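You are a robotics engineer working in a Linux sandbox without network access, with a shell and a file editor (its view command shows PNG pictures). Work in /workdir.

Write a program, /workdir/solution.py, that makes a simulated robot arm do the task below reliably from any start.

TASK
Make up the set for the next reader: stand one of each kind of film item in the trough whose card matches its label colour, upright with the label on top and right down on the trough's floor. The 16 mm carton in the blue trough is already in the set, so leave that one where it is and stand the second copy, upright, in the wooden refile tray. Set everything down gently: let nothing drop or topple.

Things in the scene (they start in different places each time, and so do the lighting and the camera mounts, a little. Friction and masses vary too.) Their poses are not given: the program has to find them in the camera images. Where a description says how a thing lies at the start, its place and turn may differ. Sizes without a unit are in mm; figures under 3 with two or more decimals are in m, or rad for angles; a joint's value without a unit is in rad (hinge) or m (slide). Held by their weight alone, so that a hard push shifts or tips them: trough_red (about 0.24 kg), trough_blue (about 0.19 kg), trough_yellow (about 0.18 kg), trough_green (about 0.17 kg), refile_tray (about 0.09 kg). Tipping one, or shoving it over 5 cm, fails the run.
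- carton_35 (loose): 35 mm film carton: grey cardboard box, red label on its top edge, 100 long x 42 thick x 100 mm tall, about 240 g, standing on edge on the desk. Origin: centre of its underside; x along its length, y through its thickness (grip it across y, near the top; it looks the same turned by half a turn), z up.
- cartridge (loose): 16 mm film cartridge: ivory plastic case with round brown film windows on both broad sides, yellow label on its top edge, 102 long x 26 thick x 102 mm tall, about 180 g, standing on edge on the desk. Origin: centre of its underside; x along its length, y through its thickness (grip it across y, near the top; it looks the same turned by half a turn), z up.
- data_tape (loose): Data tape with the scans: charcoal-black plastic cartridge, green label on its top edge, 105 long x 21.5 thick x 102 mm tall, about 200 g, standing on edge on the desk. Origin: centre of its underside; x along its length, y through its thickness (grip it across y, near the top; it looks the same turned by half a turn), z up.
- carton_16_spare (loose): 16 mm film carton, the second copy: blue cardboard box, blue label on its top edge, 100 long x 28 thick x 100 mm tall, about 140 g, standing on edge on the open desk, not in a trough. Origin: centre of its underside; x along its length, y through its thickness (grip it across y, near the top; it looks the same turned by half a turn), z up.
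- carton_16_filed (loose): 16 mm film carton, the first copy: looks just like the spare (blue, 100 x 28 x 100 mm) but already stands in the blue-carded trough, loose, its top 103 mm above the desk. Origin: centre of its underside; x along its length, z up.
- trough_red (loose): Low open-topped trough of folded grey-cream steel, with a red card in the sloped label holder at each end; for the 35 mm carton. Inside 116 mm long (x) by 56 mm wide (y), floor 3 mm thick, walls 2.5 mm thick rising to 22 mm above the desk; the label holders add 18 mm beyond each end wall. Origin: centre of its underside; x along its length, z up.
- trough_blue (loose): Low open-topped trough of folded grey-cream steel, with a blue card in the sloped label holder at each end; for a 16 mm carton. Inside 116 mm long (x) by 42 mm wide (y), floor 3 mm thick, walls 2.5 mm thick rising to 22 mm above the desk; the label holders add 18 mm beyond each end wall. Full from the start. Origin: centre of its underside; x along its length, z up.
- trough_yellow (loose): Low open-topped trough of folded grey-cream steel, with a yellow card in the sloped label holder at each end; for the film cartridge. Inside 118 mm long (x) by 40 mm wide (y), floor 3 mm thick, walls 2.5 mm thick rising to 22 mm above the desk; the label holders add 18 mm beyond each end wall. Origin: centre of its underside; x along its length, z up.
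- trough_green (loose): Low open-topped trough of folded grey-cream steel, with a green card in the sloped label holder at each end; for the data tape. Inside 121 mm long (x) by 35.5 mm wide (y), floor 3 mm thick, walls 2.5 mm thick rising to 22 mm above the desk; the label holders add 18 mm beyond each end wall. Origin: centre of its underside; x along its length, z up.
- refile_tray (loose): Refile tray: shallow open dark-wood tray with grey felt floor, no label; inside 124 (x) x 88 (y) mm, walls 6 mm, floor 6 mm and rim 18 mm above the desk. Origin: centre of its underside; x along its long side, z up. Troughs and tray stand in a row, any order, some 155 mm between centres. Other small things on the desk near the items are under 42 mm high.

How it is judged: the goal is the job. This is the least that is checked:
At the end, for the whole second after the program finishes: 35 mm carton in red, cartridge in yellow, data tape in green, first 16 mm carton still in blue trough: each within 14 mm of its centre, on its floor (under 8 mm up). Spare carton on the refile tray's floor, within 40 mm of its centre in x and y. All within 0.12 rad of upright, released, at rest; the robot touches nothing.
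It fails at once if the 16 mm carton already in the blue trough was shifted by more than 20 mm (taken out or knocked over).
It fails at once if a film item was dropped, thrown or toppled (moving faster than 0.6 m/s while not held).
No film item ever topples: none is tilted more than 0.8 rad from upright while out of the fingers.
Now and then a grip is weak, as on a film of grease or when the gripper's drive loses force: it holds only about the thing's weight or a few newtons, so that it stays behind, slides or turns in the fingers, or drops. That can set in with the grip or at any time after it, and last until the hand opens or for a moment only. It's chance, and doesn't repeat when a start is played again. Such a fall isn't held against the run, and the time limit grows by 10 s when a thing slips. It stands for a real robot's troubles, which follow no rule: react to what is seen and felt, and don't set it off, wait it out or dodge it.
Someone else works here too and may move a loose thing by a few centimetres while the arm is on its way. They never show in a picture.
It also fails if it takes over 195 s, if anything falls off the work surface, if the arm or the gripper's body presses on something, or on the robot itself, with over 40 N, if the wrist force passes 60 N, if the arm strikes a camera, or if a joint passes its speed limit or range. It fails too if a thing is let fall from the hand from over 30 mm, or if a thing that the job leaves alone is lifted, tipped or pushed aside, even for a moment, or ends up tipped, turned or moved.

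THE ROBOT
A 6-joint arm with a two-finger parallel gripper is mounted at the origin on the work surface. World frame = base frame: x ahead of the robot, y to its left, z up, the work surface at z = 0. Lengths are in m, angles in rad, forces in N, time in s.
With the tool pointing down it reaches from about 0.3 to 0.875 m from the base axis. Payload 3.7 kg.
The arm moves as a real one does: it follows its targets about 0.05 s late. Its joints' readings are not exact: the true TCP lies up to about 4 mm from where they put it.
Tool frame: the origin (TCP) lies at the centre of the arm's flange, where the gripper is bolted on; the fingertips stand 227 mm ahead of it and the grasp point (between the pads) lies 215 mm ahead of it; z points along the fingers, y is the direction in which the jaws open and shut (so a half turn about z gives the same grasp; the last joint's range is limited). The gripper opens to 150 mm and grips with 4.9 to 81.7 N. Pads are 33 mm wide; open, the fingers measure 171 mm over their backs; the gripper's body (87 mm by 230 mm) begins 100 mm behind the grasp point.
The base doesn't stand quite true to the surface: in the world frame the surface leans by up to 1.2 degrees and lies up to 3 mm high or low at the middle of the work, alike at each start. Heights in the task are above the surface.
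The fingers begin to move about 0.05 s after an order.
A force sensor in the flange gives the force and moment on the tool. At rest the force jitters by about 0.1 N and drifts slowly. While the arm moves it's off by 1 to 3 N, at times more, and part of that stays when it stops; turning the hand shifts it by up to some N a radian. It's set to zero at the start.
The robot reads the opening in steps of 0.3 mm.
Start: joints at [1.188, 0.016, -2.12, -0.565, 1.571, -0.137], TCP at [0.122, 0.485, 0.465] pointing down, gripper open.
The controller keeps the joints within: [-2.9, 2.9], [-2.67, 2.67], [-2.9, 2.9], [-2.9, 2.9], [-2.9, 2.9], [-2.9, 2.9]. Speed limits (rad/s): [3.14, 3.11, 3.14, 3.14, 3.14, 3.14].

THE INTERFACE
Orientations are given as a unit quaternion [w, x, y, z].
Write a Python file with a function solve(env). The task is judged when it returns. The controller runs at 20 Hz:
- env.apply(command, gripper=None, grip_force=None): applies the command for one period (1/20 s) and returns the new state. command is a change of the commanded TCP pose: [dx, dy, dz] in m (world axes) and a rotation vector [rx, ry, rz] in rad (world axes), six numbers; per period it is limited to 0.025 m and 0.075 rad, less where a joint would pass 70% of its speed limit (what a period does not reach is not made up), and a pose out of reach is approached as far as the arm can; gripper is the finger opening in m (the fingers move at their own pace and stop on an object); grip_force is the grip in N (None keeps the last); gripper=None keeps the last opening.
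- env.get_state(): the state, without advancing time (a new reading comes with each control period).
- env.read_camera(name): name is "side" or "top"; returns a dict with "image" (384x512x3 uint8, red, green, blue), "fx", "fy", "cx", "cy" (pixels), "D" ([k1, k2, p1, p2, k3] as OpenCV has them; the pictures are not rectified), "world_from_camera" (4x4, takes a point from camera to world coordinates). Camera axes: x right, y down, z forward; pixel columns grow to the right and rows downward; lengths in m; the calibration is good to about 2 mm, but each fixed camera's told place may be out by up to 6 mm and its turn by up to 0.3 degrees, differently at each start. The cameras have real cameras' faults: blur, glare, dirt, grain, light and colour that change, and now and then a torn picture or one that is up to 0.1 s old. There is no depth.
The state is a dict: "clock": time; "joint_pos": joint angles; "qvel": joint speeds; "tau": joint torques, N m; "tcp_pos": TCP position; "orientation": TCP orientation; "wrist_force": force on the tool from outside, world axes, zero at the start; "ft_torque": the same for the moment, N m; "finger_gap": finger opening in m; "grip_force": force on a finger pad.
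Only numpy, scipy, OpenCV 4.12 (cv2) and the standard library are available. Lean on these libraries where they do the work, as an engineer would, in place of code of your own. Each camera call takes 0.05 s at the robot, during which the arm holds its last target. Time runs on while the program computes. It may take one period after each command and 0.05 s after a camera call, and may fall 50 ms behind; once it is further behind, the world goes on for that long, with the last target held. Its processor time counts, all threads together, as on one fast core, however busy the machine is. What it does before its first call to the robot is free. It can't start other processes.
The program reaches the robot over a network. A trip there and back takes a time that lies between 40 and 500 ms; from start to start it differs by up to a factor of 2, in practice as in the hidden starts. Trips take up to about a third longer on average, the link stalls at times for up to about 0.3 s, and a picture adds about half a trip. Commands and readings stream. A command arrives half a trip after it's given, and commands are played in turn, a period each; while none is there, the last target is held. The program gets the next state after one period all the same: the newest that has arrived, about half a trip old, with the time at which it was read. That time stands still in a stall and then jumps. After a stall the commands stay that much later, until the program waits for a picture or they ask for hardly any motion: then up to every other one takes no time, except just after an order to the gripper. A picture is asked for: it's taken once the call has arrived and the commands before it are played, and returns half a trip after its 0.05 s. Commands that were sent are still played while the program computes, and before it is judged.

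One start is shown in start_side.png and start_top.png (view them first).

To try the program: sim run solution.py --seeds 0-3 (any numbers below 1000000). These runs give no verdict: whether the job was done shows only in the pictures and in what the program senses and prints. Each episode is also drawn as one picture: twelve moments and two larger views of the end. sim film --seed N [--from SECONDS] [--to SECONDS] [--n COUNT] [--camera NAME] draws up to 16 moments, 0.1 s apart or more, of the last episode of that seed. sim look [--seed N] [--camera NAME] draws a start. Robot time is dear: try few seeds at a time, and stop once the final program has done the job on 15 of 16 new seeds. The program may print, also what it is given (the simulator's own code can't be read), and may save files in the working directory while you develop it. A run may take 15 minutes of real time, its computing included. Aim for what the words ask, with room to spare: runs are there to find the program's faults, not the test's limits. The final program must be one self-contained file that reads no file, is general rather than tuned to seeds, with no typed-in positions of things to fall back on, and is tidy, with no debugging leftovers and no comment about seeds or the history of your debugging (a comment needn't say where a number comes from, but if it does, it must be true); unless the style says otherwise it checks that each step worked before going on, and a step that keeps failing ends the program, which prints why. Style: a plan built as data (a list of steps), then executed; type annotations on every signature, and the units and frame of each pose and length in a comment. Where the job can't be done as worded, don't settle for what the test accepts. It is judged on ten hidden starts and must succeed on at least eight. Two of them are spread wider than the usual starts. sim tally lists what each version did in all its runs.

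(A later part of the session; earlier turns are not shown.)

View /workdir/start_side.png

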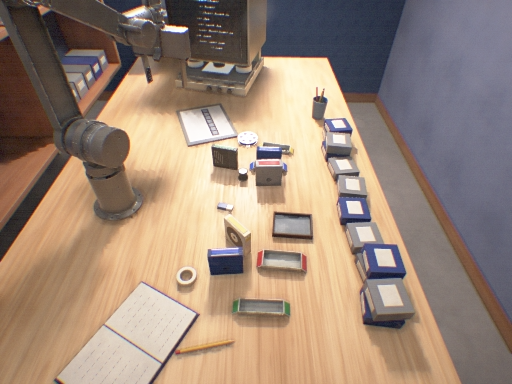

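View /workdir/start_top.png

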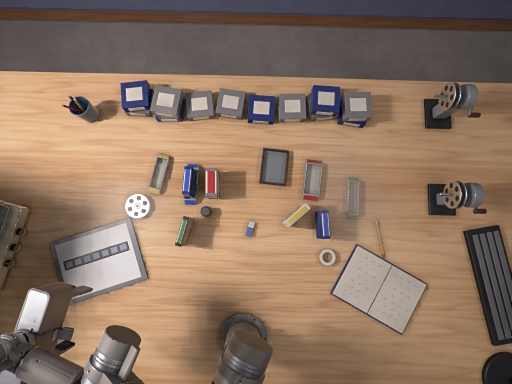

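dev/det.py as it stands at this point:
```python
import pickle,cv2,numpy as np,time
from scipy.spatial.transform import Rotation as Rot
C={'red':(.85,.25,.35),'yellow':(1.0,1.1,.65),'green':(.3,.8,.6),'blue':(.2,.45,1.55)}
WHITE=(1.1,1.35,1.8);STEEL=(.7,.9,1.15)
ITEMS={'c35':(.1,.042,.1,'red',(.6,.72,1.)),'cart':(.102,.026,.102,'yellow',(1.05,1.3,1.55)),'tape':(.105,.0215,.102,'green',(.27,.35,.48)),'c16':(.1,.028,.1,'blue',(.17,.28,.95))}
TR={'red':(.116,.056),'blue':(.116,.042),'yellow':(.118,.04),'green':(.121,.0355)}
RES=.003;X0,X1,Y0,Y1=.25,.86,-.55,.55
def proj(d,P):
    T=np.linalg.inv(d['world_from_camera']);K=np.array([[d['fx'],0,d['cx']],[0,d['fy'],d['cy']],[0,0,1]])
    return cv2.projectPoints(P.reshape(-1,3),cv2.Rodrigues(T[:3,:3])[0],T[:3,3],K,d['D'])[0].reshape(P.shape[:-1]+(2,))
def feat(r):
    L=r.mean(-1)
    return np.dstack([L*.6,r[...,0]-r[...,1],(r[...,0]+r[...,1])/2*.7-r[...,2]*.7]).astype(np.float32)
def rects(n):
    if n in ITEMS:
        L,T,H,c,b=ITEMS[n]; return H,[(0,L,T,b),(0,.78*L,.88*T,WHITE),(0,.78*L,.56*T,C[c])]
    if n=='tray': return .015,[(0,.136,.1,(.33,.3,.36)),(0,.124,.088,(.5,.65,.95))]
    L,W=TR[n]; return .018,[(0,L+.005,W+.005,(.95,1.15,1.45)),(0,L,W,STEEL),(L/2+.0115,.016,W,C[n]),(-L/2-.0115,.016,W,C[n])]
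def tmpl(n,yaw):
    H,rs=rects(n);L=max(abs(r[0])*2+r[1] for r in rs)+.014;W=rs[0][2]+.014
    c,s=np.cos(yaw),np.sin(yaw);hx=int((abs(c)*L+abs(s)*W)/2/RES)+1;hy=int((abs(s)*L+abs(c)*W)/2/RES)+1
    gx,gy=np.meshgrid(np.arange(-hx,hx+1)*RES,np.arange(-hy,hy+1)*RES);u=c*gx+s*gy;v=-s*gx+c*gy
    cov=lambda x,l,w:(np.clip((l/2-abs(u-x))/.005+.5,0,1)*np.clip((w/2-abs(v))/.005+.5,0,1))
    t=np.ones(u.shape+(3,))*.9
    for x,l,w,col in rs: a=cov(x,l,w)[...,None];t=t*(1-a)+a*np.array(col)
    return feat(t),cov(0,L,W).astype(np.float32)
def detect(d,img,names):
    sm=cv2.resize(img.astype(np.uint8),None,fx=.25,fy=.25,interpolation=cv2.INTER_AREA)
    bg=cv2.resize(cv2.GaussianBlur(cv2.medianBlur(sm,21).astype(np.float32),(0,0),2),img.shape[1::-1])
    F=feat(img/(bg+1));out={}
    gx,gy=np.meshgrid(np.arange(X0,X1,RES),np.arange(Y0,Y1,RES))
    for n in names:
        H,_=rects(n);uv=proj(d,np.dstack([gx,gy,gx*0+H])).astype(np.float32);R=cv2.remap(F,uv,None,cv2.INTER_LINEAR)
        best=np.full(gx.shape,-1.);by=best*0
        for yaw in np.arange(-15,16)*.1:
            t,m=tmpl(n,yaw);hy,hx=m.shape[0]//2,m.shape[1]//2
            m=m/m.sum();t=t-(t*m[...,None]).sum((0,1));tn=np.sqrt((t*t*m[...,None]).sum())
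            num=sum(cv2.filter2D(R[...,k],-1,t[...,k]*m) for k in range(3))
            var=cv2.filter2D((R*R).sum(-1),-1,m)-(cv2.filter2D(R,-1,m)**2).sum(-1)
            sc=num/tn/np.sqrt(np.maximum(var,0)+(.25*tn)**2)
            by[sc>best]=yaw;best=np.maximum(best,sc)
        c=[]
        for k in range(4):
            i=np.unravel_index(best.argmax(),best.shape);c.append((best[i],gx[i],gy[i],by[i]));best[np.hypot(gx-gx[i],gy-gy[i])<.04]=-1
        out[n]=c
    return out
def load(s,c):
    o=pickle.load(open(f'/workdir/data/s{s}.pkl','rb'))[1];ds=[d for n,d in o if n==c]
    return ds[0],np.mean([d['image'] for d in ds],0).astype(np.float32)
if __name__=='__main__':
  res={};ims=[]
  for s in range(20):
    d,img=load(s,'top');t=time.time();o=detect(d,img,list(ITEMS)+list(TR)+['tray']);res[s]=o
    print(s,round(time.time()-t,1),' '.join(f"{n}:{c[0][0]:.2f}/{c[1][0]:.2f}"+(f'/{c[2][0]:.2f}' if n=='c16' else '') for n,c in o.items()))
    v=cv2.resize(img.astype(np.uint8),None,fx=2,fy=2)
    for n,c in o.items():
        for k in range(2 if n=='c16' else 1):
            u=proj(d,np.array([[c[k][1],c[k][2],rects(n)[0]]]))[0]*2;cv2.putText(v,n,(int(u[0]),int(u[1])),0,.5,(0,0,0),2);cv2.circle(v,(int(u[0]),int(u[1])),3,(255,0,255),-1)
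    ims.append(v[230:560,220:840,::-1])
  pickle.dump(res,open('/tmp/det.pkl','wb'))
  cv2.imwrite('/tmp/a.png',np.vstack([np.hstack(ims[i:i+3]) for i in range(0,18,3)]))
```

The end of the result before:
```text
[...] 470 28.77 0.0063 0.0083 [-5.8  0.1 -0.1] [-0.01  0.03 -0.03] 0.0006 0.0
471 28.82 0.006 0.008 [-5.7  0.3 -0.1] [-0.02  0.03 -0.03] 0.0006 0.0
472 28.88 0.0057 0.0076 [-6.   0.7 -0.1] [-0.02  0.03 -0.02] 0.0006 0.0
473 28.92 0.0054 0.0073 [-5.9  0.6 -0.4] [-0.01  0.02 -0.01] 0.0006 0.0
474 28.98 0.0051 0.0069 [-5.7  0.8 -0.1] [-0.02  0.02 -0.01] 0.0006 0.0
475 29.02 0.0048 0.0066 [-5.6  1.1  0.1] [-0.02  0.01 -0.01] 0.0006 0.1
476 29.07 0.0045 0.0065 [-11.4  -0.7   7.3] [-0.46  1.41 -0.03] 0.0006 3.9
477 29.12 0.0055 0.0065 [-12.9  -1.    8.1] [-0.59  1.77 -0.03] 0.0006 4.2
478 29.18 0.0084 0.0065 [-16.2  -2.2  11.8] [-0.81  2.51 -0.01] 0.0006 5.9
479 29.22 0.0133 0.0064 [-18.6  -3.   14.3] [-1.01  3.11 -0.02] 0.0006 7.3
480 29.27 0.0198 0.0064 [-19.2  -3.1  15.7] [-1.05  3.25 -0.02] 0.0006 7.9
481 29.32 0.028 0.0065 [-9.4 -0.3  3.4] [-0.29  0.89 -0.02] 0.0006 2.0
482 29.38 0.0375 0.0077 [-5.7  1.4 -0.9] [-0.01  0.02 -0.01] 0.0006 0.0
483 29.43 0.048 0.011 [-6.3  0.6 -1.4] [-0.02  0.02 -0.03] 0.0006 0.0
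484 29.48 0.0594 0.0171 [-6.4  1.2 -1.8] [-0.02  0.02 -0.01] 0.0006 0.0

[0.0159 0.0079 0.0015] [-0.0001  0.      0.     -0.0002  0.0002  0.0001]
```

```bash
cd /workdir; cat > /tmp/z.py <<'E'
import sys;sys.path.insert(0,'dev')
from det import *
log,pics=pickle.load(open('data/exp1.pkl','rb'))
rows=[]
for cam in (1,2):
  r=[]
  for i in (1,2,6,9):
    d=pics[i][cam];s=pics[i][3];R=Rot.from_quat(s['orientation'],scalar_first=True)
    c=proj(d,(s['tcp_pos']+R.apply([0,0,.1]))[None])[0].astype(int);w=55 if cam==1 else 40;h=40 if cam==1 else 65;k=4 if cam==1 else 5.5
    v=cv2.resize(d['image'][c[1]-h:c[1]+h,c[0]-w:c[0]+w,::-1],None,fx=k,fy=k,interpolation=cv2.INTER_CUBIC)
    g=s['finger_gap']/2+.0105
    P=[[a*.03,b*.115,z] for a in(-1,1) for b in(-1,1) for z in (.03,.115)]+[[a*.0165,g,.227] for a in(-1,1)]
    for u in proj(d,s['tcp_pos']+R.apply(P)): cv2.circle(v,tuple(((u-c+[w,h]+.5)*k).astype(int)),2,(0,0,255),-1)
    r.append(v)
  rows.append(np.hstack(r))
cv2.imwrite('/tmp/a.png',np.vstack(rows))
E
python3 /tmp/z.py
```

View /tmp/a.png

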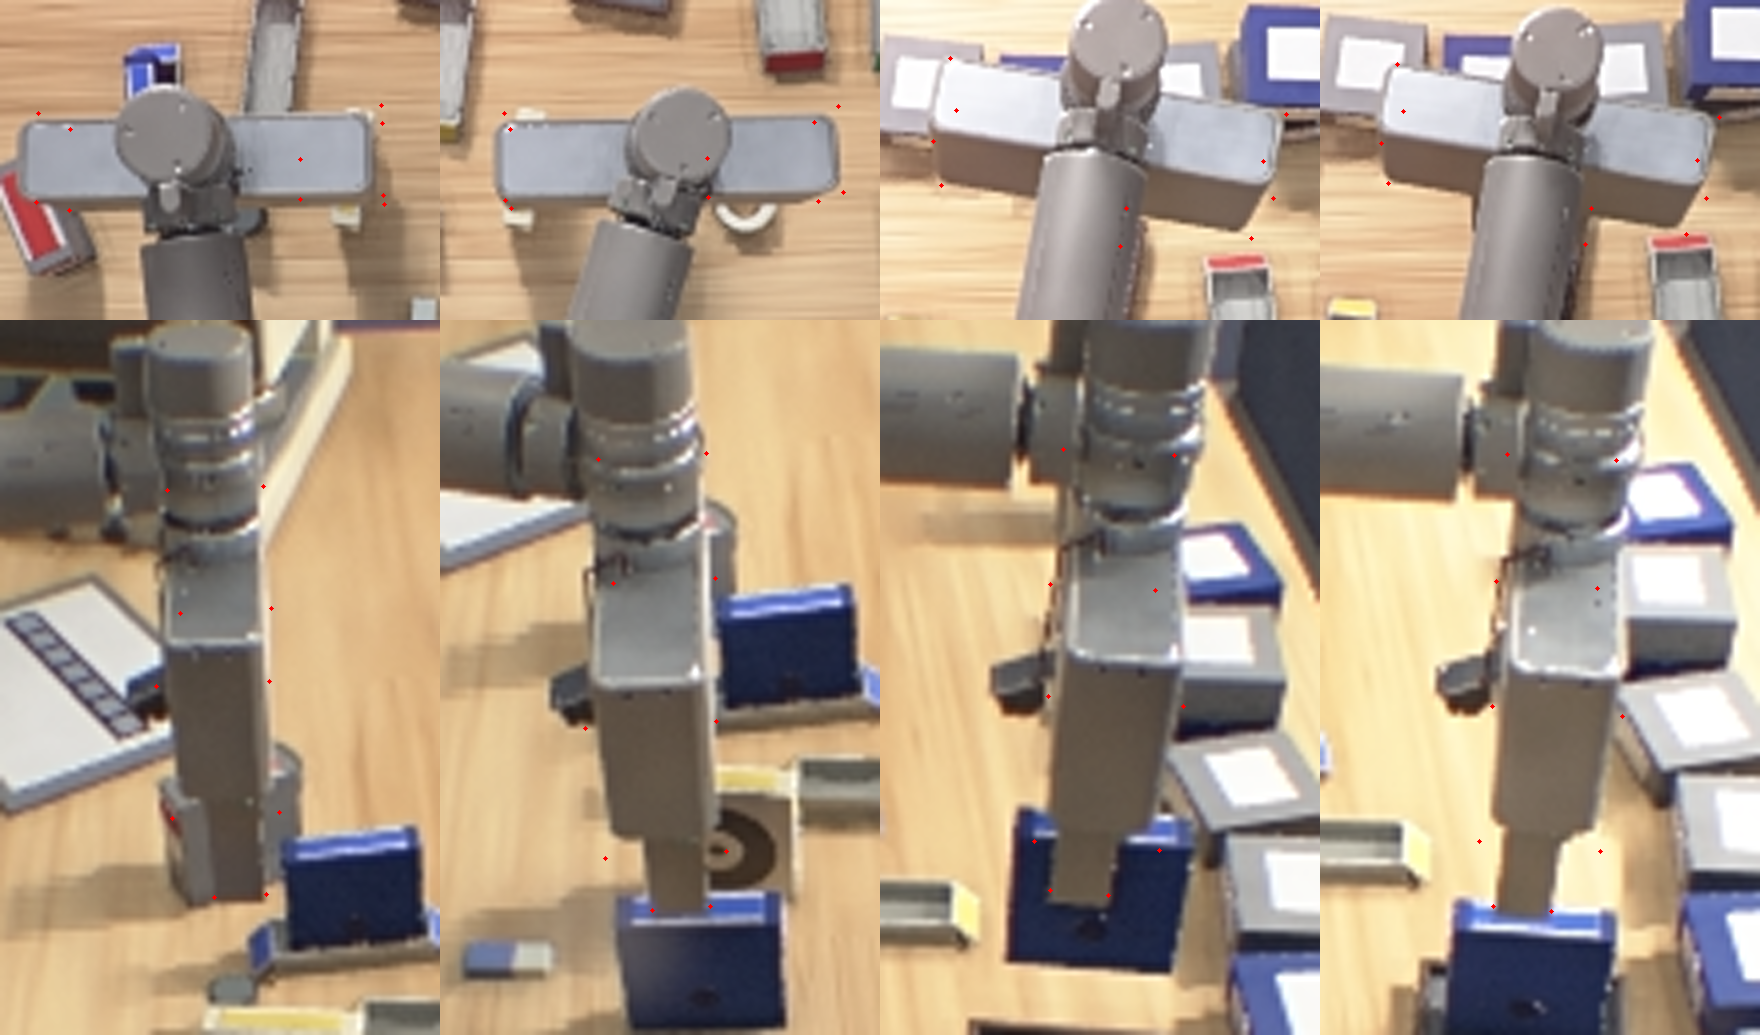

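```bash
cd /workdir; cat > dev/p1.py <<'E'
"""Make up a set of film items: stand each one in its trough, and the spare carton in the tray.

Things are found by fitting their 3-D models to the two cameras' pictures. The hand is fitted
in the same way, which gives the offset between where the cameras and the joints put it.

Units: m, rad, N, s. A pose is a 4x4 matrix. Frames:
  base  the robot's world frame, used only when talking to the robot
  desk  the base frame leaned so that the desk is z = 0; the default for poses and points
  thing origin at the centre of its underside, x along its length, z up
  hand  origin midway between the fingertips, y along the jaws' travel, z from tips to flange
"""
from __future__ import annotations

import itertools
from collections.abc import Callable, Iterable, Sequence
from dataclasses import dataclass, field
from typing import Any

import cv2
import numpy as np
from scipy import fft
from scipy.optimize import least_squares
from scipy.spatial.transform import Rotation

Array = np.ndarray
Colour = tuple[float, float, float]  # red, green, blue, each relative to the desk's

cv2.setNumThreads(1)


# ------------------------------------------------------------------------------ geometry

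def pose_of(position: Sequence[float] = (0, 0, 0), turn: Sequence[float] = (0, 0, 0)) -> Array:
    """Pose from a position (m) and a rotation vector (rad), both in the parent frame."""
    pose = np.eye(4)
    pose[:3, :3] = cv2.Rodrigues(np.array(turn, float))[0]
    pose[:3, 3] = position
    return pose


def upright(x: float, y: float, z: float, yaw: float) -> Array:
    """Pose with z up at (x, y, z) m, turned by yaw rad, in the desk frame."""
    return pose_of((x, y, z), (0, 0, yaw))


def shifted(pose: Array, shift: Sequence[float]) -> Array:
    """The pose moved by `shift` (m, parent frame)."""
    return pose_of(shift) @ pose


def transform(pose: Array, points: Array) -> Array:
    """Points (m) taken from the pose's own frame to its parent frame."""
    return points @ pose[:3, :3].T + pose[:3, 3]


def relative(frame: Array, pose: Array) -> Array:
    """`pose` expressed in `frame`; both are given in the same parent frame."""
    return np.linalg.inv(frame) @ pose


def yaw_of(pose: Array) -> float:
    """Heading (rad) of the pose's x axis in its parent frame."""
    return float(np.arctan2(pose[1, 0], pose[0, 0]))


def fold(angle: float) -> float:
    """The angle (rad) brought within a quarter turn of zero by whole half turns."""
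    return (angle + np.pi / 2) % np.pi - np.pi / 2


def distance(a: Array, b: Array) -> float:
    """Horizontal distance (m) between two poses in the desk frame."""
    return float(np.linalg.norm(a[:2, 3] - b[:2, 3]))


# The desk's height and lean (m, rad, base frame) are the same at each start.
# They were measured by touching the desk at six points.
BASE_FROM_DESK = pose_of((0, 0, -0.0072), (0.0079, -0.0159, 0))
HAND_LENGTH = 0.227  # m, fingertips to flange
HAND_FROM_TCP = pose_of((0, 0, HAND_LENGTH), (np.pi, 0, 0))
FINGER_WIDTH, FINGER_THICKNESS = 0.033, 0.0105  # m, along hand x and y


@dataclass(frozen=True)
class Box:
    """A solid block, for working out what hides or touches what."""
    pose: Array  # desk frame
    low: Sequence[float]  # m, opposite corners in the frame of `pose`
    high: Sequence[float]

    def corners(self) -> Array:
        """The eight corners (m, desk frame)."""
        return transform(self.pose, np.array(list(itertools.product(*zip(self.low, self.high)))))

    def crossing(self, origin: Array, rays: Array) -> tuple[Array, Array]:
        """Ranges (m) at which unit rays (desk frame) enter and leave; a miss leaves first."""
        start = (origin - self.pose[:3, 3]) @ self.pose[:3, :3]
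        along = rays @ self.pose[:3, :3] + 1e-12
        a, b = (self.low - start) / along, (self.high - start) / along
        return np.minimum(a, b).max(-1), np.maximum(a, b).min(-1)


# -------------------------------------------------------------------------------- models

RED, YELLOW = (0.85, 0.25, 0.35), (1.0, 1.1, 0.65)
GREEN, BLUE = (0.3, 0.8, 0.6), (0.2, 0.45, 1.55)
WHITE, STEEL, BRIGHT_STEEL = (1.1, 1.35, 1.8), (0.7, 0.9, 1.15), (0.95, 1.15, 1.45)
WOOD, FELT, BROWN = (0.33, 0.3, 0.36), (0.5, 0.65, 0.95), (0.45, 0.4, 0.4)
DESK_COLOUR = (0.9, 0.9, 0.9)  # next to a thing, where it is partly in shadow
WALL_SHADE = 0.65  # brightness of an upright face relative to a level one


@dataclass(frozen=True)
class Face:
    """A flat convex patch of one colour."""
    points: Array  # m, thing frame
    normal: Array  # thing frame, pointing out
    colour: Colour


@dataclass(frozen=True)
class Model:
    """What a thing looks like and how big it is."""
    size: tuple[float, float, float]  # m, outside, along thing x, y, z
    faces: list[Face]  # in drawing order: a later face covers an earlier one
    floor: float = 0.0  # m, height of a holder's floor above the desk
    inside: tuple[float, float] | None = None  # m, a holder's inner length and width

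    def box(self, pose: Array) -> Box:
        """The thing's bounding box at `pose` (desk frame)."""
        x, y, z = self.size
        return Box(pose, (-x / 2, -y / 2, 0), (x / 2, y / 2, z))


def patch(centre: Sequence[float], half_u: Sequence[float], half_v: Sequence[float],
          colour: Colour) -> Face:
    """Rectangle from its centre and two half sides (m, thing frame); it faces along u x v."""
    u, v = np.array(half_u, float), np.array(half_v, float)
    normal = np.cross(u, v)
    points = np.array(centre) + np.array([-u - v, u - v, u + v, v - u])
    return Face(points, normal / np.linalg.norm(normal), colour)


def level(length: float, width: float, z: float, colour: Colour,
          x: float = 0, y: float = 0) -> Face:
    """Rectangle facing up, centred on (x, y, z); m, thing frame."""
    return patch((x, y, z), (length / 2, 0, 0), (0, width / 2, 0), colour)


def walls(length: float, width: float, bottom: float, top: float, colour: Colour,
          facing: int = 1, y: float = 0) -> list[Face]:
    """Four upright faces centred on (0, y), facing out (1) or in (-1); m, thing frame."""
    z, rise = (top + bottom) / 2, (0, 0, facing * (top - bottom) / 2)
    return [face for s in (1, -1) for face in (
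        patch((s * length / 2, y, z), (0, s * width / 2, 0), rise, colour),
        patch((0, y + s * width / 2, z), (-s * length / 2, 0, 0), rise, colour))]


def item_model(size: tuple[float, float, float], body: Colour, label: Colour,
               windows: Sequence[tuple[float, Colour]] = ()) -> Model:
    """A film item of `size` (m), with round `windows` (radius in m, colour) on its broad sides."""
    length, thickness, height = size
    faces = walls(length, thickness, 0, height, body)
    turn = np.linspace(0, 2 * np.pi, 16, endpoint=False)
    circle = np.c_[np.cos(turn), 0 * turn, np.sin(turn)]
    for side, (radius, colour) in itertools.product((1, -1), windows):
        centre = (0, side * thickness / 2, height / 2)
        faces.append(Face(centre + radius * circle, np.array([0, side, 0.0]), colour))
    faces += [patch((0, 0, 0), (length / 2, 0, 0), (0, -thickness / 2, 0), body),
              level(length, thickness, height, body),
              level(0.78 * length, 0.88 * thickness, height, WHITE),
              level(0.78 * length, 0.56 * thickness, height, label)]
    return Model(size, faces)


def holder_model(inside: tuple[float, float], wall: float, floor: float, rim: float,
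                 colours: tuple[Colour, Colour, Colour], card: Colour | None = None) -> Model:
    """An open trough or tray; sizes in m, colours of its floor, walls and rim."""
    length, width = inside
    outer_length, outer_width = length + 2 * wall, width + 2 * wall
    faces = [level(length, width, floor, colours[0]),
             *walls(length, width, floor, rim, colours[1], facing=-1),
             *walls(outer_length, outer_width, 0, rim, colours[1])]
    reach = 0.018 if card else 0.0  # m, a label holder beyond the end wall
    for s in (1, -1):
        faces += [level(outer_length, wall, rim, colours[2], y=s * (width + wall) / 2),
                  level(wall, width, rim, colours[2], x=s * (length + wall) / 2)]
        if card:
            faces.append(patch((s * (outer_length + reach) / 2, 0, rim - 0.008),
                               (reach / 2, 0, -s * 0.008), (0, width / 2, 0), card))
    return Model((outer_length + 2 * reach, outer_width, rim), faces, floor, inside)


def trough_model(inside: tuple[float, float], card: Colour) -> Model:
    """A steel trough of the given inner length and width (m)."""
    return holder_model(inside, 0.0025, 0.003, 0.022, (STEEL, STEEL, BRIGHT_STEEL), card)


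HAND_BODY = (0.056, 0.228, 0.112, 0.192)  # m, hand frame: size along x and y, bottom, top


def hand_model(gap: float) -> Model:
    """The gripper's body and its fingers, `gap` m apart, in the hand frame."""
    length, width, bottom, top = HAND_BODY
    grey = (0.65, 0.8, 1.0)
    faces = [face for s in (1, -1) for face in walls(
        FINGER_WIDTH, FINGER_THICKNESS, 0, bottom, grey, y=s * (gap + FINGER_THICKNESS) / 2)]
    faces += [*walls(length, width, bottom, top, grey), level(length, width, top, (0.7, 0.9, 1.3))]
    return Model((length, width, top), faces)


CARTON_16 = item_model((0.100, 0.028, 0.100), (0.17, 0.28, 0.95), BLUE)
IVORY = (1.05, 1.3, 1.55)
MODELS = {
    "carton_35": item_model((0.100, 0.042, 0.100), (0.6, 0.72, 1.0), RED),
    "cartridge": item_model((0.102, 0.026, 0.102), IVORY, YELLOW, ((0.040, BROWN), (0.016, IVORY))),
    "data_tape": item_model((0.105, 0.0215, 0.102), (0.27, 0.35, 0.48), GREEN),
    "carton_16_spare": CARTON_16,
    "carton_16_filed": CARTON_16,
    "refile_tray": holder_model((0.124, 0.088), 0.006, 0.006, 0.018, (FELT, WOOD, WOOD)),
    "trough_red": trough_model((0.116, 0.056), RED),
    "trough_green": trough_model((0.121, 0.0355), GREEN),
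    "trough_yellow": trough_model((0.118, 0.040), YELLOW),
    "trough_blue": trough_model((0.116, 0.042), BLUE),
}


# -------------------------------------------------------------------------------- vision

SUBPIXELS = 4  # drawing resolution per pixel
BLUR = 0.55  # pixels, the lens's
WORK_AREA = ((0.22, 0.84), (-0.56, 0.56))  # m, desk frame: the x and y ranges searched
GRID = 0.0035  # m, the search's step


def features(colours: Array) -> Array:
    """Brightness and two colour contrasts, from colours relative to the desk's."""
    return (colours @ np.array([[0.2, 1, 0.35], [0.2, -1, 0.35], [0.2, 0, -0.7]])).astype(np.float32)


def blurred(image: Array, sigma: float) -> Array:
    """The image under a Gaussian blur of `sigma` pixels."""
    return cv2.GaussianBlur(image, (0, 0), sigma)


def to_pixels(drawing: Array) -> Array:
    """A drawing at subpixel resolution as the camera would record it."""
    scale = 1 / SUBPIXELS
    return blurred(cv2.resize(drawing, None, fx=scale, fy=scale, interpolation=cv2.INTER_AREA), BLUR)


class View:
    """A picture with its camera's calibration. A window is (left, top, right, bottom) in pixels."""

    def __init__(self, reading: dict[str, Any], correction: Array) -> None:
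        """`correction` is the camera's true pose in the frame of its told pose."""
        self.matrix = np.array([[reading["fx"], 0, reading["cx"]],
                                [0, reading["fy"], reading["cy"]], [0, 0, 1]])
        self.distortion = np.asarray(reading["D"], float)
        self.pose = relative(BASE_FROM_DESK, reading["world_from_camera"]) @ correction  # desk frame
        x, y = np.meshgrid(*(np.linspace(*span, 30) for span in WORK_AREA))
        samples = self.project(np.c_[x.ravel(), y.ravel(), 0 * x.ravel()]).astype(np.float32)
        image = reading["image"].astype(np.float32)
        desk = np.median(cv2.remap(image, samples[None], None, cv2.INTER_NEAREST,
                                   borderMode=cv2.BORDER_REPLICATE)[0], axis=0)
        self.image = image / np.maximum(desk, 1)  # colours relative to the desk's

    def project(self, points: Array) -> Array:
        """Pixels (column, row) of points (m, desk frame)."""
        local = (points - self.pose[:3, 3]) @ self.pose[:3, :3]
        return cv2.projectPoints(local, np.zeros(3), np.zeros(3), self.matrix, self.distortion)[0][:, 0]

    def rays(self, pixels: Array) -> Array:
        """Unit lines of sight (desk frame) through pixels (column, row)."""
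        flat = cv2.undistortPoints(pixels.astype(float)[:, None], self.matrix, self.distortion)[:, 0]
        rays = np.c_[flat, np.ones(len(flat))] @ self.pose[:3, :3].T
        return rays / np.linalg.norm(rays, axis=1, keepdims=True)

    def window(self, box: Box, margin: int) -> tuple[int, int, int, int]:
        """The window round a box, with `margin` pixels to spare."""
        pixels = np.clip(self.project(box.corners()), 0, self.image.shape[1::-1])
        return (*(pixels.min(0).astype(int) - margin), *(pixels.max(0).astype(int) + margin + 1))

    def crop(self, window: Sequence[int]) -> Array:
        """The picture within a window, its border repeated where the window overhangs."""
        left, top, right, bottom = window
        centre = ((left + right - 1) / 2, (top + bottom - 1) / 2)
        return cv2.getRectSubPix(self.image, (int(right - left), int(bottom - top)), centre)

    def draw(self, model: Model, pose: Array, window: Sequence[int]) -> Array:
        """Per subpixel of the window, the number of the model's face seen there; 0 for none."""
        left, top, right, bottom = window
        labels = np.zeros(((bottom - top) * SUBPIXELS, (right - left) * SUBPIXELS), np.uint8)
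        eye = relative(pose, self.pose)[:3, 3]
        pixels = self.project(transform(pose, np.vstack([face.points for face in model.faces])))
        corners = np.rint(((pixels - (left, top) + 0.5) * SUBPIXELS - 0.5) * 16).astype(np.int32)
        start = 0
        for number, face in enumerate(model.faces, 1):
            if face.normal @ (eye - face.points[0]) > 0:
                cv2.fillConvexPoly(labels, corners[start:start + len(face.points)], number, shift=4)
            start += len(face.points)
        return labels

    def unhidden(self, box: Box, others: Iterable[Box], window: Sequence[int]) -> Array:
        """Per pixel of the window, 1 where none of the others stands in front of the box."""
        left, top, right, bottom = window
        rays = self.rays(np.mgrid[top:bottom, left:right][::-1].reshape(2, -1).T)
        eye = self.pose[:3, 3]
        depth = np.mean(box.crossing(eye, rays), axis=0)
        middle = np.linalg.norm(box.corners().mean(0) - eye)
        depth = np.clip(depth, middle - 0.06, middle + 0.06)
        hidden = np.zeros(len(rays), bool)
        for other in others:
            pixels = self.project(other.corners())
            if np.all(pixels.max(0) > (left, top)) and np.all(pixels.min(0) < (right, bottom)):
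                enter, leave = other.crossing(eye, rays)
                hidden |= (enter < leave) & (enter < depth)
        mask = (~hidden).reshape(bottom - top, right - left).astype(np.float32)
        return cv2.erode(mask, np.ones((3, 3), np.uint8))


def nominal_colours(model: Model, pose: Array) -> Array:
    """The colour expected of each face at `pose` (desk frame), preceded by the desk's."""
    rises = np.clip([face.normal @ pose[2, :3] for face in model.faces], 0, 1)
    shades = WALL_SHADE + (1 - WALL_SHADE) * rises[:, None]
    return np.vstack([DESK_COLOUR, shades * [face.colour for face in model.faces]]).astype(np.float32)


def likeness(image: Array, template: Array, weight: Array) -> Array:
    """Weighted correlation, -1 to 1, of a feature template with the image at each shift."""
    weight = weight / max(weight.sum(), 1e-6)
    template = template - (template * weight[..., None]).sum((0, 1))
    energy = (template ** 2 * weight[..., None]).sum() + 1e-9
    product = cv2.matchTemplate(image, template * weight[..., None], cv2.TM_CCORR)
    variance = cv2.matchTemplate((image ** 2).sum(-1), weight, cv2.TM_CCORR) - sum(
        cv2.matchTemplate(channel, weight, cv2.TM_CCORR) ** 2 for channel in cv2.split(image))
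    return product / np.sqrt(energy * (np.maximum(variance, 0) + 0.06 * energy))


@dataclass(frozen=True)
class Match:
    """How well a model matches a picture near a supposed pose."""
    visible: float  # share of the model that is not hidden
    score: float  # likeness at the supposed pose
    best: float  # the best likeness nearby
    shift: Array  # pixels (column, row) from the supposed pose to the best


def match(view: View, model: Model, pose: Array, others: Sequence[Box], radius: int = 1) -> Match:
    """Compare the model at `pose` (desk frame) with the picture, within `radius` pixels."""
    window = view.window(model.box(pose), 3)
    labels = view.draw(model, pose, window)
    cover = to_pixels((labels > 0).astype(np.float32))
    unhidden = view.unhidden(model.box(pose), others, window)
    template = features(to_pixels(nominal_colours(model, pose)[labels]))
    weight = cv2.dilate(cover, np.ones((5, 5), np.uint8)) * unhidden
    image = features(view.crop(np.add(window, (-radius, -radius, radius, radius))))
    scores = likeness(image, template, weight)
    _, best, _, place = cv2.minMaxLoc(scores)
    visible = (cover * unhidden).sum() / max(cover.sum(), 1)
    return Match(float(visible), float(scores[radius, radius]), best, np.subtract(place, radius))


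# A pose's freedoms are rows of: shift (m) and turn (rad) in its own frame. Each is of a size
# that moves the thing's outline by about 2 mm.
ON_DESK = np.diag([0.002, 0.002, 0, 0, 0, 0.04])[[0, 1, 5]]
IN_JAWS = np.diag([0.002, 0, 0.002, 0, 0.04, 0])[[0, 2, 4]]
ANY_SHIFT = np.diag([0.002, 0.002, 0.002, 0, 0, 0])[:3]


def nudged(pose: Array, step: Array) -> Array:
    """The pose after a shift (m) and a turn (rad) in its own frame."""
    return pose @ pose_of(step[:3], step[3:])


def linearise(view: View, model: Model, pose: Array, freedoms: Array, window: Sequence[int],
              unhidden: Array) -> tuple[Array, Array]:
    """Gauss-Newton matrix and vector for one picture, with the faces' colours left free."""
    image = view.crop(window)
    labels = view.draw(model, pose, window)
    seen = np.flatnonzero(np.bincount(labels.ravel())[1:]) + 1
    if not len(seen):
        return np.zeros((len(freedoms),) * 2), np.zeros(len(freedoms))
    shares = np.stack([to_pixels((labels == k).astype(np.float32)) for k in seen], axis=-1)
    cover = shares.sum(-1)
    # What lies behind the outline, shadows included, is continued from just outside it.
    outside = (cv2.dilate(cover, np.ones((3, 3), np.uint8)) < 0.3) * unhidden + 1e-4
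    behind = blurred(image * outside[..., None], 1.5) / blurred(outside, 1.5)[..., None]
    used = (cv2.dilate(cover, np.ones((3, 3), np.uint8)) > 0.1) & (unhidden > 0)
    if used.sum() < 20:
        return np.zeros((len(freedoms),) * 2), np.zeros(len(freedoms))
    design, target = shares[used], (image - (1 - cover[..., None]) * behind)[used]
    table = np.zeros((len(model.faces) + 1, 4), np.float32)
    table[:, :3], table[1:, 3] = nominal_colours(model, pose), 1
    table[0] = 0
    table[seen, :3] = np.linalg.solve(design.T @ design + 0.3 * np.eye(len(seen)),
                                      design.T @ target + 0.3 * table[seen, :3])
    residual = target - design @ table[seen, :3]
    columns = []
    for freedom in freedoms:
        ahead, back = (to_pixels(table.take(view.draw(model, nudged(pose, s * freedom), window), axis=0))
                       for s in (0.5, -0.5))
        change = (ahead - back)[used]
        columns.append(change[:, :3] - change[:, 3:] * behind[used])
    error = (residual ** 2).mean(-1)
    variance = error.mean() + 1e-4
    weight = 1 / (1 + error / (4 * variance)) / variance
    jacobian = np.stack(columns)
    return (np.einsum("inc,jnc,n->ij", jacobian, jacobian, weight),
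            np.einsum("inc,nc,n->i", jacobian, residual, weight))


def fit(views: Sequence[View], model: Model, pose: Array, others: Sequence[Box],
        freedoms: Array = ON_DESK) -> Array:
    """The pose (desk frame) near `pose` at which the model best explains the pictures."""
    windows = [view.window(model.box(pose), 6) for view in views]
    masks = [view.unhidden(model.box(pose), others, window) for view, window in zip(views, windows)]
    for _ in range(8):
        terms = [linearise(view, model, pose, freedoms, window, mask)
                 for view, window, mask in zip(views, windows, masks)]
        matrix, vector = (sum(parts) for parts in zip(*terms))
        step = np.clip(1.3 * np.linalg.solve(matrix + 3 * np.eye(len(freedoms)), vector), -1.5, 1.5)
        pose = nudged(pose, step @ freedoms)
        if np.abs(step).max() < 0.1:
            break
    return pose


def candidates(view: View, model: Model, rest: Array, area: Sequence[Sequence[float]],
               yaws: Iterable[float], count: int) -> list[Array]:
    """The likeliest poses (desk frame) of a thing within `area` (m), as seen from above.

    `rest` is the thing's pose when it rests on the desk's origin, unturned.
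    """
    corners = model.box(rest).corners()
    half = np.abs(corners[:, :2]).max(0) + 0.007  # m, the template with its border of desk
    reach = int(np.hypot(*half) / GRID)
    xs, ys = (np.arange(low - reach * GRID, high + reach * GRID, GRID) for low, high in area)
    x, y = np.meshgrid(xs, ys)
    height = corners[:, 2].max() - (0.004 if model.inside else 0)
    pixels = view.project(np.c_[x.ravel(), y.ravel(), np.full(x.size, height)]).astype(np.float32)
    image = features(cv2.remap(view.image, pixels.reshape(*x.shape, 2), None, cv2.INTER_LINEAR,
                               borderMode=cv2.BORDER_REPLICATE))
    shape = [fft.next_fast_len(n, True) for n in x.shape]
    spectra = fft.rfft2(np.stack([*cv2.split(image), (image ** 2).sum(-1)]), shape)
    size, colours = (2 * reach + 1) * SUBPIXELS, nominal_colours(model, rest)
    border = level(2 * half[0], 2 * half[1], 0, DESK_COLOUR).points
    outlines = [(0, border)] + [(k, transform(rest, face.points)) for k, face in enumerate(model.faces, 1)
                                if face.normal @ rest[2, :3] > 0.1]
    yaws, scores = list(yaws), []
    for yaw in yaws:
        drawing, turn = np.zeros((size, size, 4), np.float32), upright(0, 0, 0, yaw)
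        for number, points in outlines:
            at = transform(turn, points)[:, :2] / GRID * SUBPIXELS + (size - 1) / 2
            cv2.fillConvexPoly(drawing, np.rint(at * 16).astype(np.int32),
                               (*colours[number].tolist(), 1), shift=4)
        drawing = to_pixels(drawing)
        weight = drawing[..., 3] / drawing[..., 3].sum()
        template = features(drawing[..., :3] / np.maximum(drawing[..., 3:], 1e-6))
        template -= (template * weight[..., None]).sum((0, 1))
        energy = (template ** 2 * weight[..., None]).sum()
        kernels = fft.rfft2(np.stack([*cv2.split(template * weight[..., None]), weight]), shape).conj()
        sums = fft.irfft2(np.stack([(spectra[:3] * kernels[:3]).sum(0), *(spectra * kernels[3])]), shape)
        sums = sums[:, :len(ys) - 2 * reach, :len(xs) - 2 * reach]
        variance = np.maximum(sums[4] - (sums[1:4] ** 2).sum(0), 0)
        scores.append(sums[0] / np.sqrt(energy * (variance + 0.06 * energy)))
    best, which, found = np.max(scores, 0), np.argmax(scores, 0), []
    for _ in range(count):
        column, row = cv2.minMaxLoc(best)[3]
        found.append(upright(xs[column + reach], ys[row + reach], 0, yaws[which[row, column]]) @ rest)
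        cv2.circle(best, (column, row), int(0.02 / GRID), -1, cv2.FILLED)
    return found
E
cat > dev/t1.py <<'E'
import sys,pickle,time;sys.path.insert(0,'dev')
from p1 import *
np.set_printoptions(precision=1,suppress=True,linewidth=170)
def load(s,c):
    o=pickle.load(open(f'/workdir/data/s{s}.pkl','rb'))[1];ds=[d for n,d in o if n==c]
    return View(dict(ds[0],image=np.mean([d['image'] for d in ds],0)),np.eye(4))
if __name__=='__main__':
 for s in range(20):
    top=load(s,'top');side=load(s,'side');t=time.time();out=[];tc=0
    for n,m in MODELS.items():
        if n in('carton_16_filed','trough_blue'):continue
        t0=time.time();c=candidates(top,m,np.eye(4),WORK_AREA,np.arange(-8,9)*.12,4);tc+=time.time()-t0
        c=[fit([top],m,p,[]) for p in c]
        out.append(n[-5:]+':'+'/'.join(f'{match(top,m,p,[]).score*100:.0f}' for p in c))
    print(s,round(tc,1),round(time.time()-t,1),*out)
E
OMP_NUM_THREADS=1 python3 dev/t1.py
```

```text
0 1.2 1.8 on_35:84/82/84/67 ridge:74/50/67/30 _tape:74/74/74/63 spare:89/64/89/89 _tray:90/86/51/78 h_red:79/63/70/58 green:71/28/34/24 ellow:78/55/57/50
1 1.0 1.6 on_35:92/92/92/66 ridge:79/73/61/50 _tape:84/83/75/48 spare:90/79/90/79 _tray:83/64/49/79 h_red:80/60/77/69 green:71/47/37/35 ellow:68/58/55/54
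2 1.1 1.7 on_35:87/87/87/61 ridge:74/60/54/40 _tape:70/66/57/41 spare:89/76/77/89 _tray:84/50/58/78 h_red:79/65/47/52 green:61/39/38/33 ellow:75/54/52/51
3 0.9 1.5 on_35:89/89/87/53 ridge:74/74/72/48 _tape:71/58/46/71 spare:86/73/86/73 _tray:88/81/79/64 h_red:74/54/60/55 green:61/36/41/41 ellow:70/63/58/51
4 1.0 1.5 on_35:91/91/91/64 ridge:74/63/44/34 _tape:59/59/46/44 spare:84/71/84/51 _tray:81/55/47/70 h_red:80/65/54/40 green:65/43/42/37 ellow:69/64/52/54
5 0.9 1.6 on_35:87/87/87/66 ridge:74/59/54/43 _tape:67/67/42/55 spare:86/78/86/76 _tray:85/54/74/50 h_red:82/72/57/56 green:69/35/29/24 ellow:54/53/59/48
6 0.9 1.5 on_35:90/90/90/69 ridge:81/81/65/42 _tape:72/67/53/47 spare:79/84/75/82 _tray:86/62/62/49 h_red:78/61/61/51 green:78/35/54/34 ellow:54/53/51/64
7 0.9 1.5 on_35:86/86/86/50 ridge:67/65/38/21 _tape:80/62/44/54 spare:87/74/74/83 _tray:88/53/81/79 h_red:81/57/72/59 green:70/44/39/38 ellow:59/61/71/57
8 1.1 1.6 on_35:86/86/87/64 ridge:81/74/74/46 _tape:80/80/80/36 spare:80/75/80/80 _tray:88/51/50/59 h_red:81/68/56/64 green:73/41/39/33 ellow:74/57/52/53
9 1.0 1.5 on_35:86/86/86/59 ridge:69/56/65/19 _tape:76/61/76/63 spare:85/70/46/85 _tray:80/46/66/47 h_red:81/58/69/67 green:72/39/36/42 ellow:70/51/52/54
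10 1.0 1.5 on_35:87/87/87/45 ridge:79/79/56/50 _tape:79/70/43/44 spare:84/75/84/84 _tray:85/54/52/53 h_red:82/67/49/60 green:74/39/41/37 ellow:75/64/57/51
11 1.0 1.6 on_35:86/86/86/56 ridge:69/69/33/43 _tape:72/59/52/51 spare:82/65/37/82 _tray:81/52/42/42 h_red:78/51/65/61 green:63/36/40/32 ellow:68/66/50/50
12 0.9 1.5 on_35:92/92/92/62 ridge:82/82/79/24 _tape:79/79/60/45 spare:88/80/88/88 _tray:84/65/67/50 h_red:76/60/55/51 green:71/46/44/35 ellow:62/67/54/60
13 1.0 1.6 on_35:91/91/91/60 ridge:76/71/59/13 _tape:71/71/65/51 spare:88/78/78/88 _tray:87/81/75/85 h_red:78/67/61/51 green:74/39/40/38 ellow:73/62/60/59
14 0.9 1.5 on_35:90/90/90/59 ridge:71/71/71/56 _tape:72/64/47/72 spare:88/76/88/81 _tray:76/51/50/61 h_red:78/64/58/54 green:64/37/38/37 ellow:58/66/57/49
15 1.2 1.8 on_35:90/90/90/69 ridge:79/79/78/58 _tape:71/71/53/58 spare:88/79/88/88 _tray:84/71/46/44 h_red:81/74/50/58 green:71/39/38/39 ellow:59/55/58/53
16 1.1 1.7 on_35:89/89/89/71 ridge:84/84/56/5 _tape:75/74/41/56 spare:79/85/79/79 _tray:82/64/67/49 h_red:78/62/57/65 green:55/43/37/37 ellow:71/61/59/58
17 0.9 1.5 on_35:90/90/90/69 ridge:72/42/47/35 _tape:77/44/70/60 spare:88/81/81/88 _tray:87/80/66/77 h_red:79/67/53/51 green:75/39/38/37 ellow:76/61/59/57
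18 1.1 1.7 on_35:85/85/84/53 ridge:62/55/11/44 _tape:73/51/36/70 spare:85/70/85/85 _tray:76/45/36/43 h_red:75/49/46/66 green:70/38/36/39 ellow:67/51/52/47
19 0.9 1.4 on_35:89/89/89/72 ridge:76/77/76/54 _tape:77/73/55/43 spare:86/79/86/86 _tray:86/80/55/71 h_red:83/68/55/67 green:75/42/42/42 ellow:73/58/59/61
```

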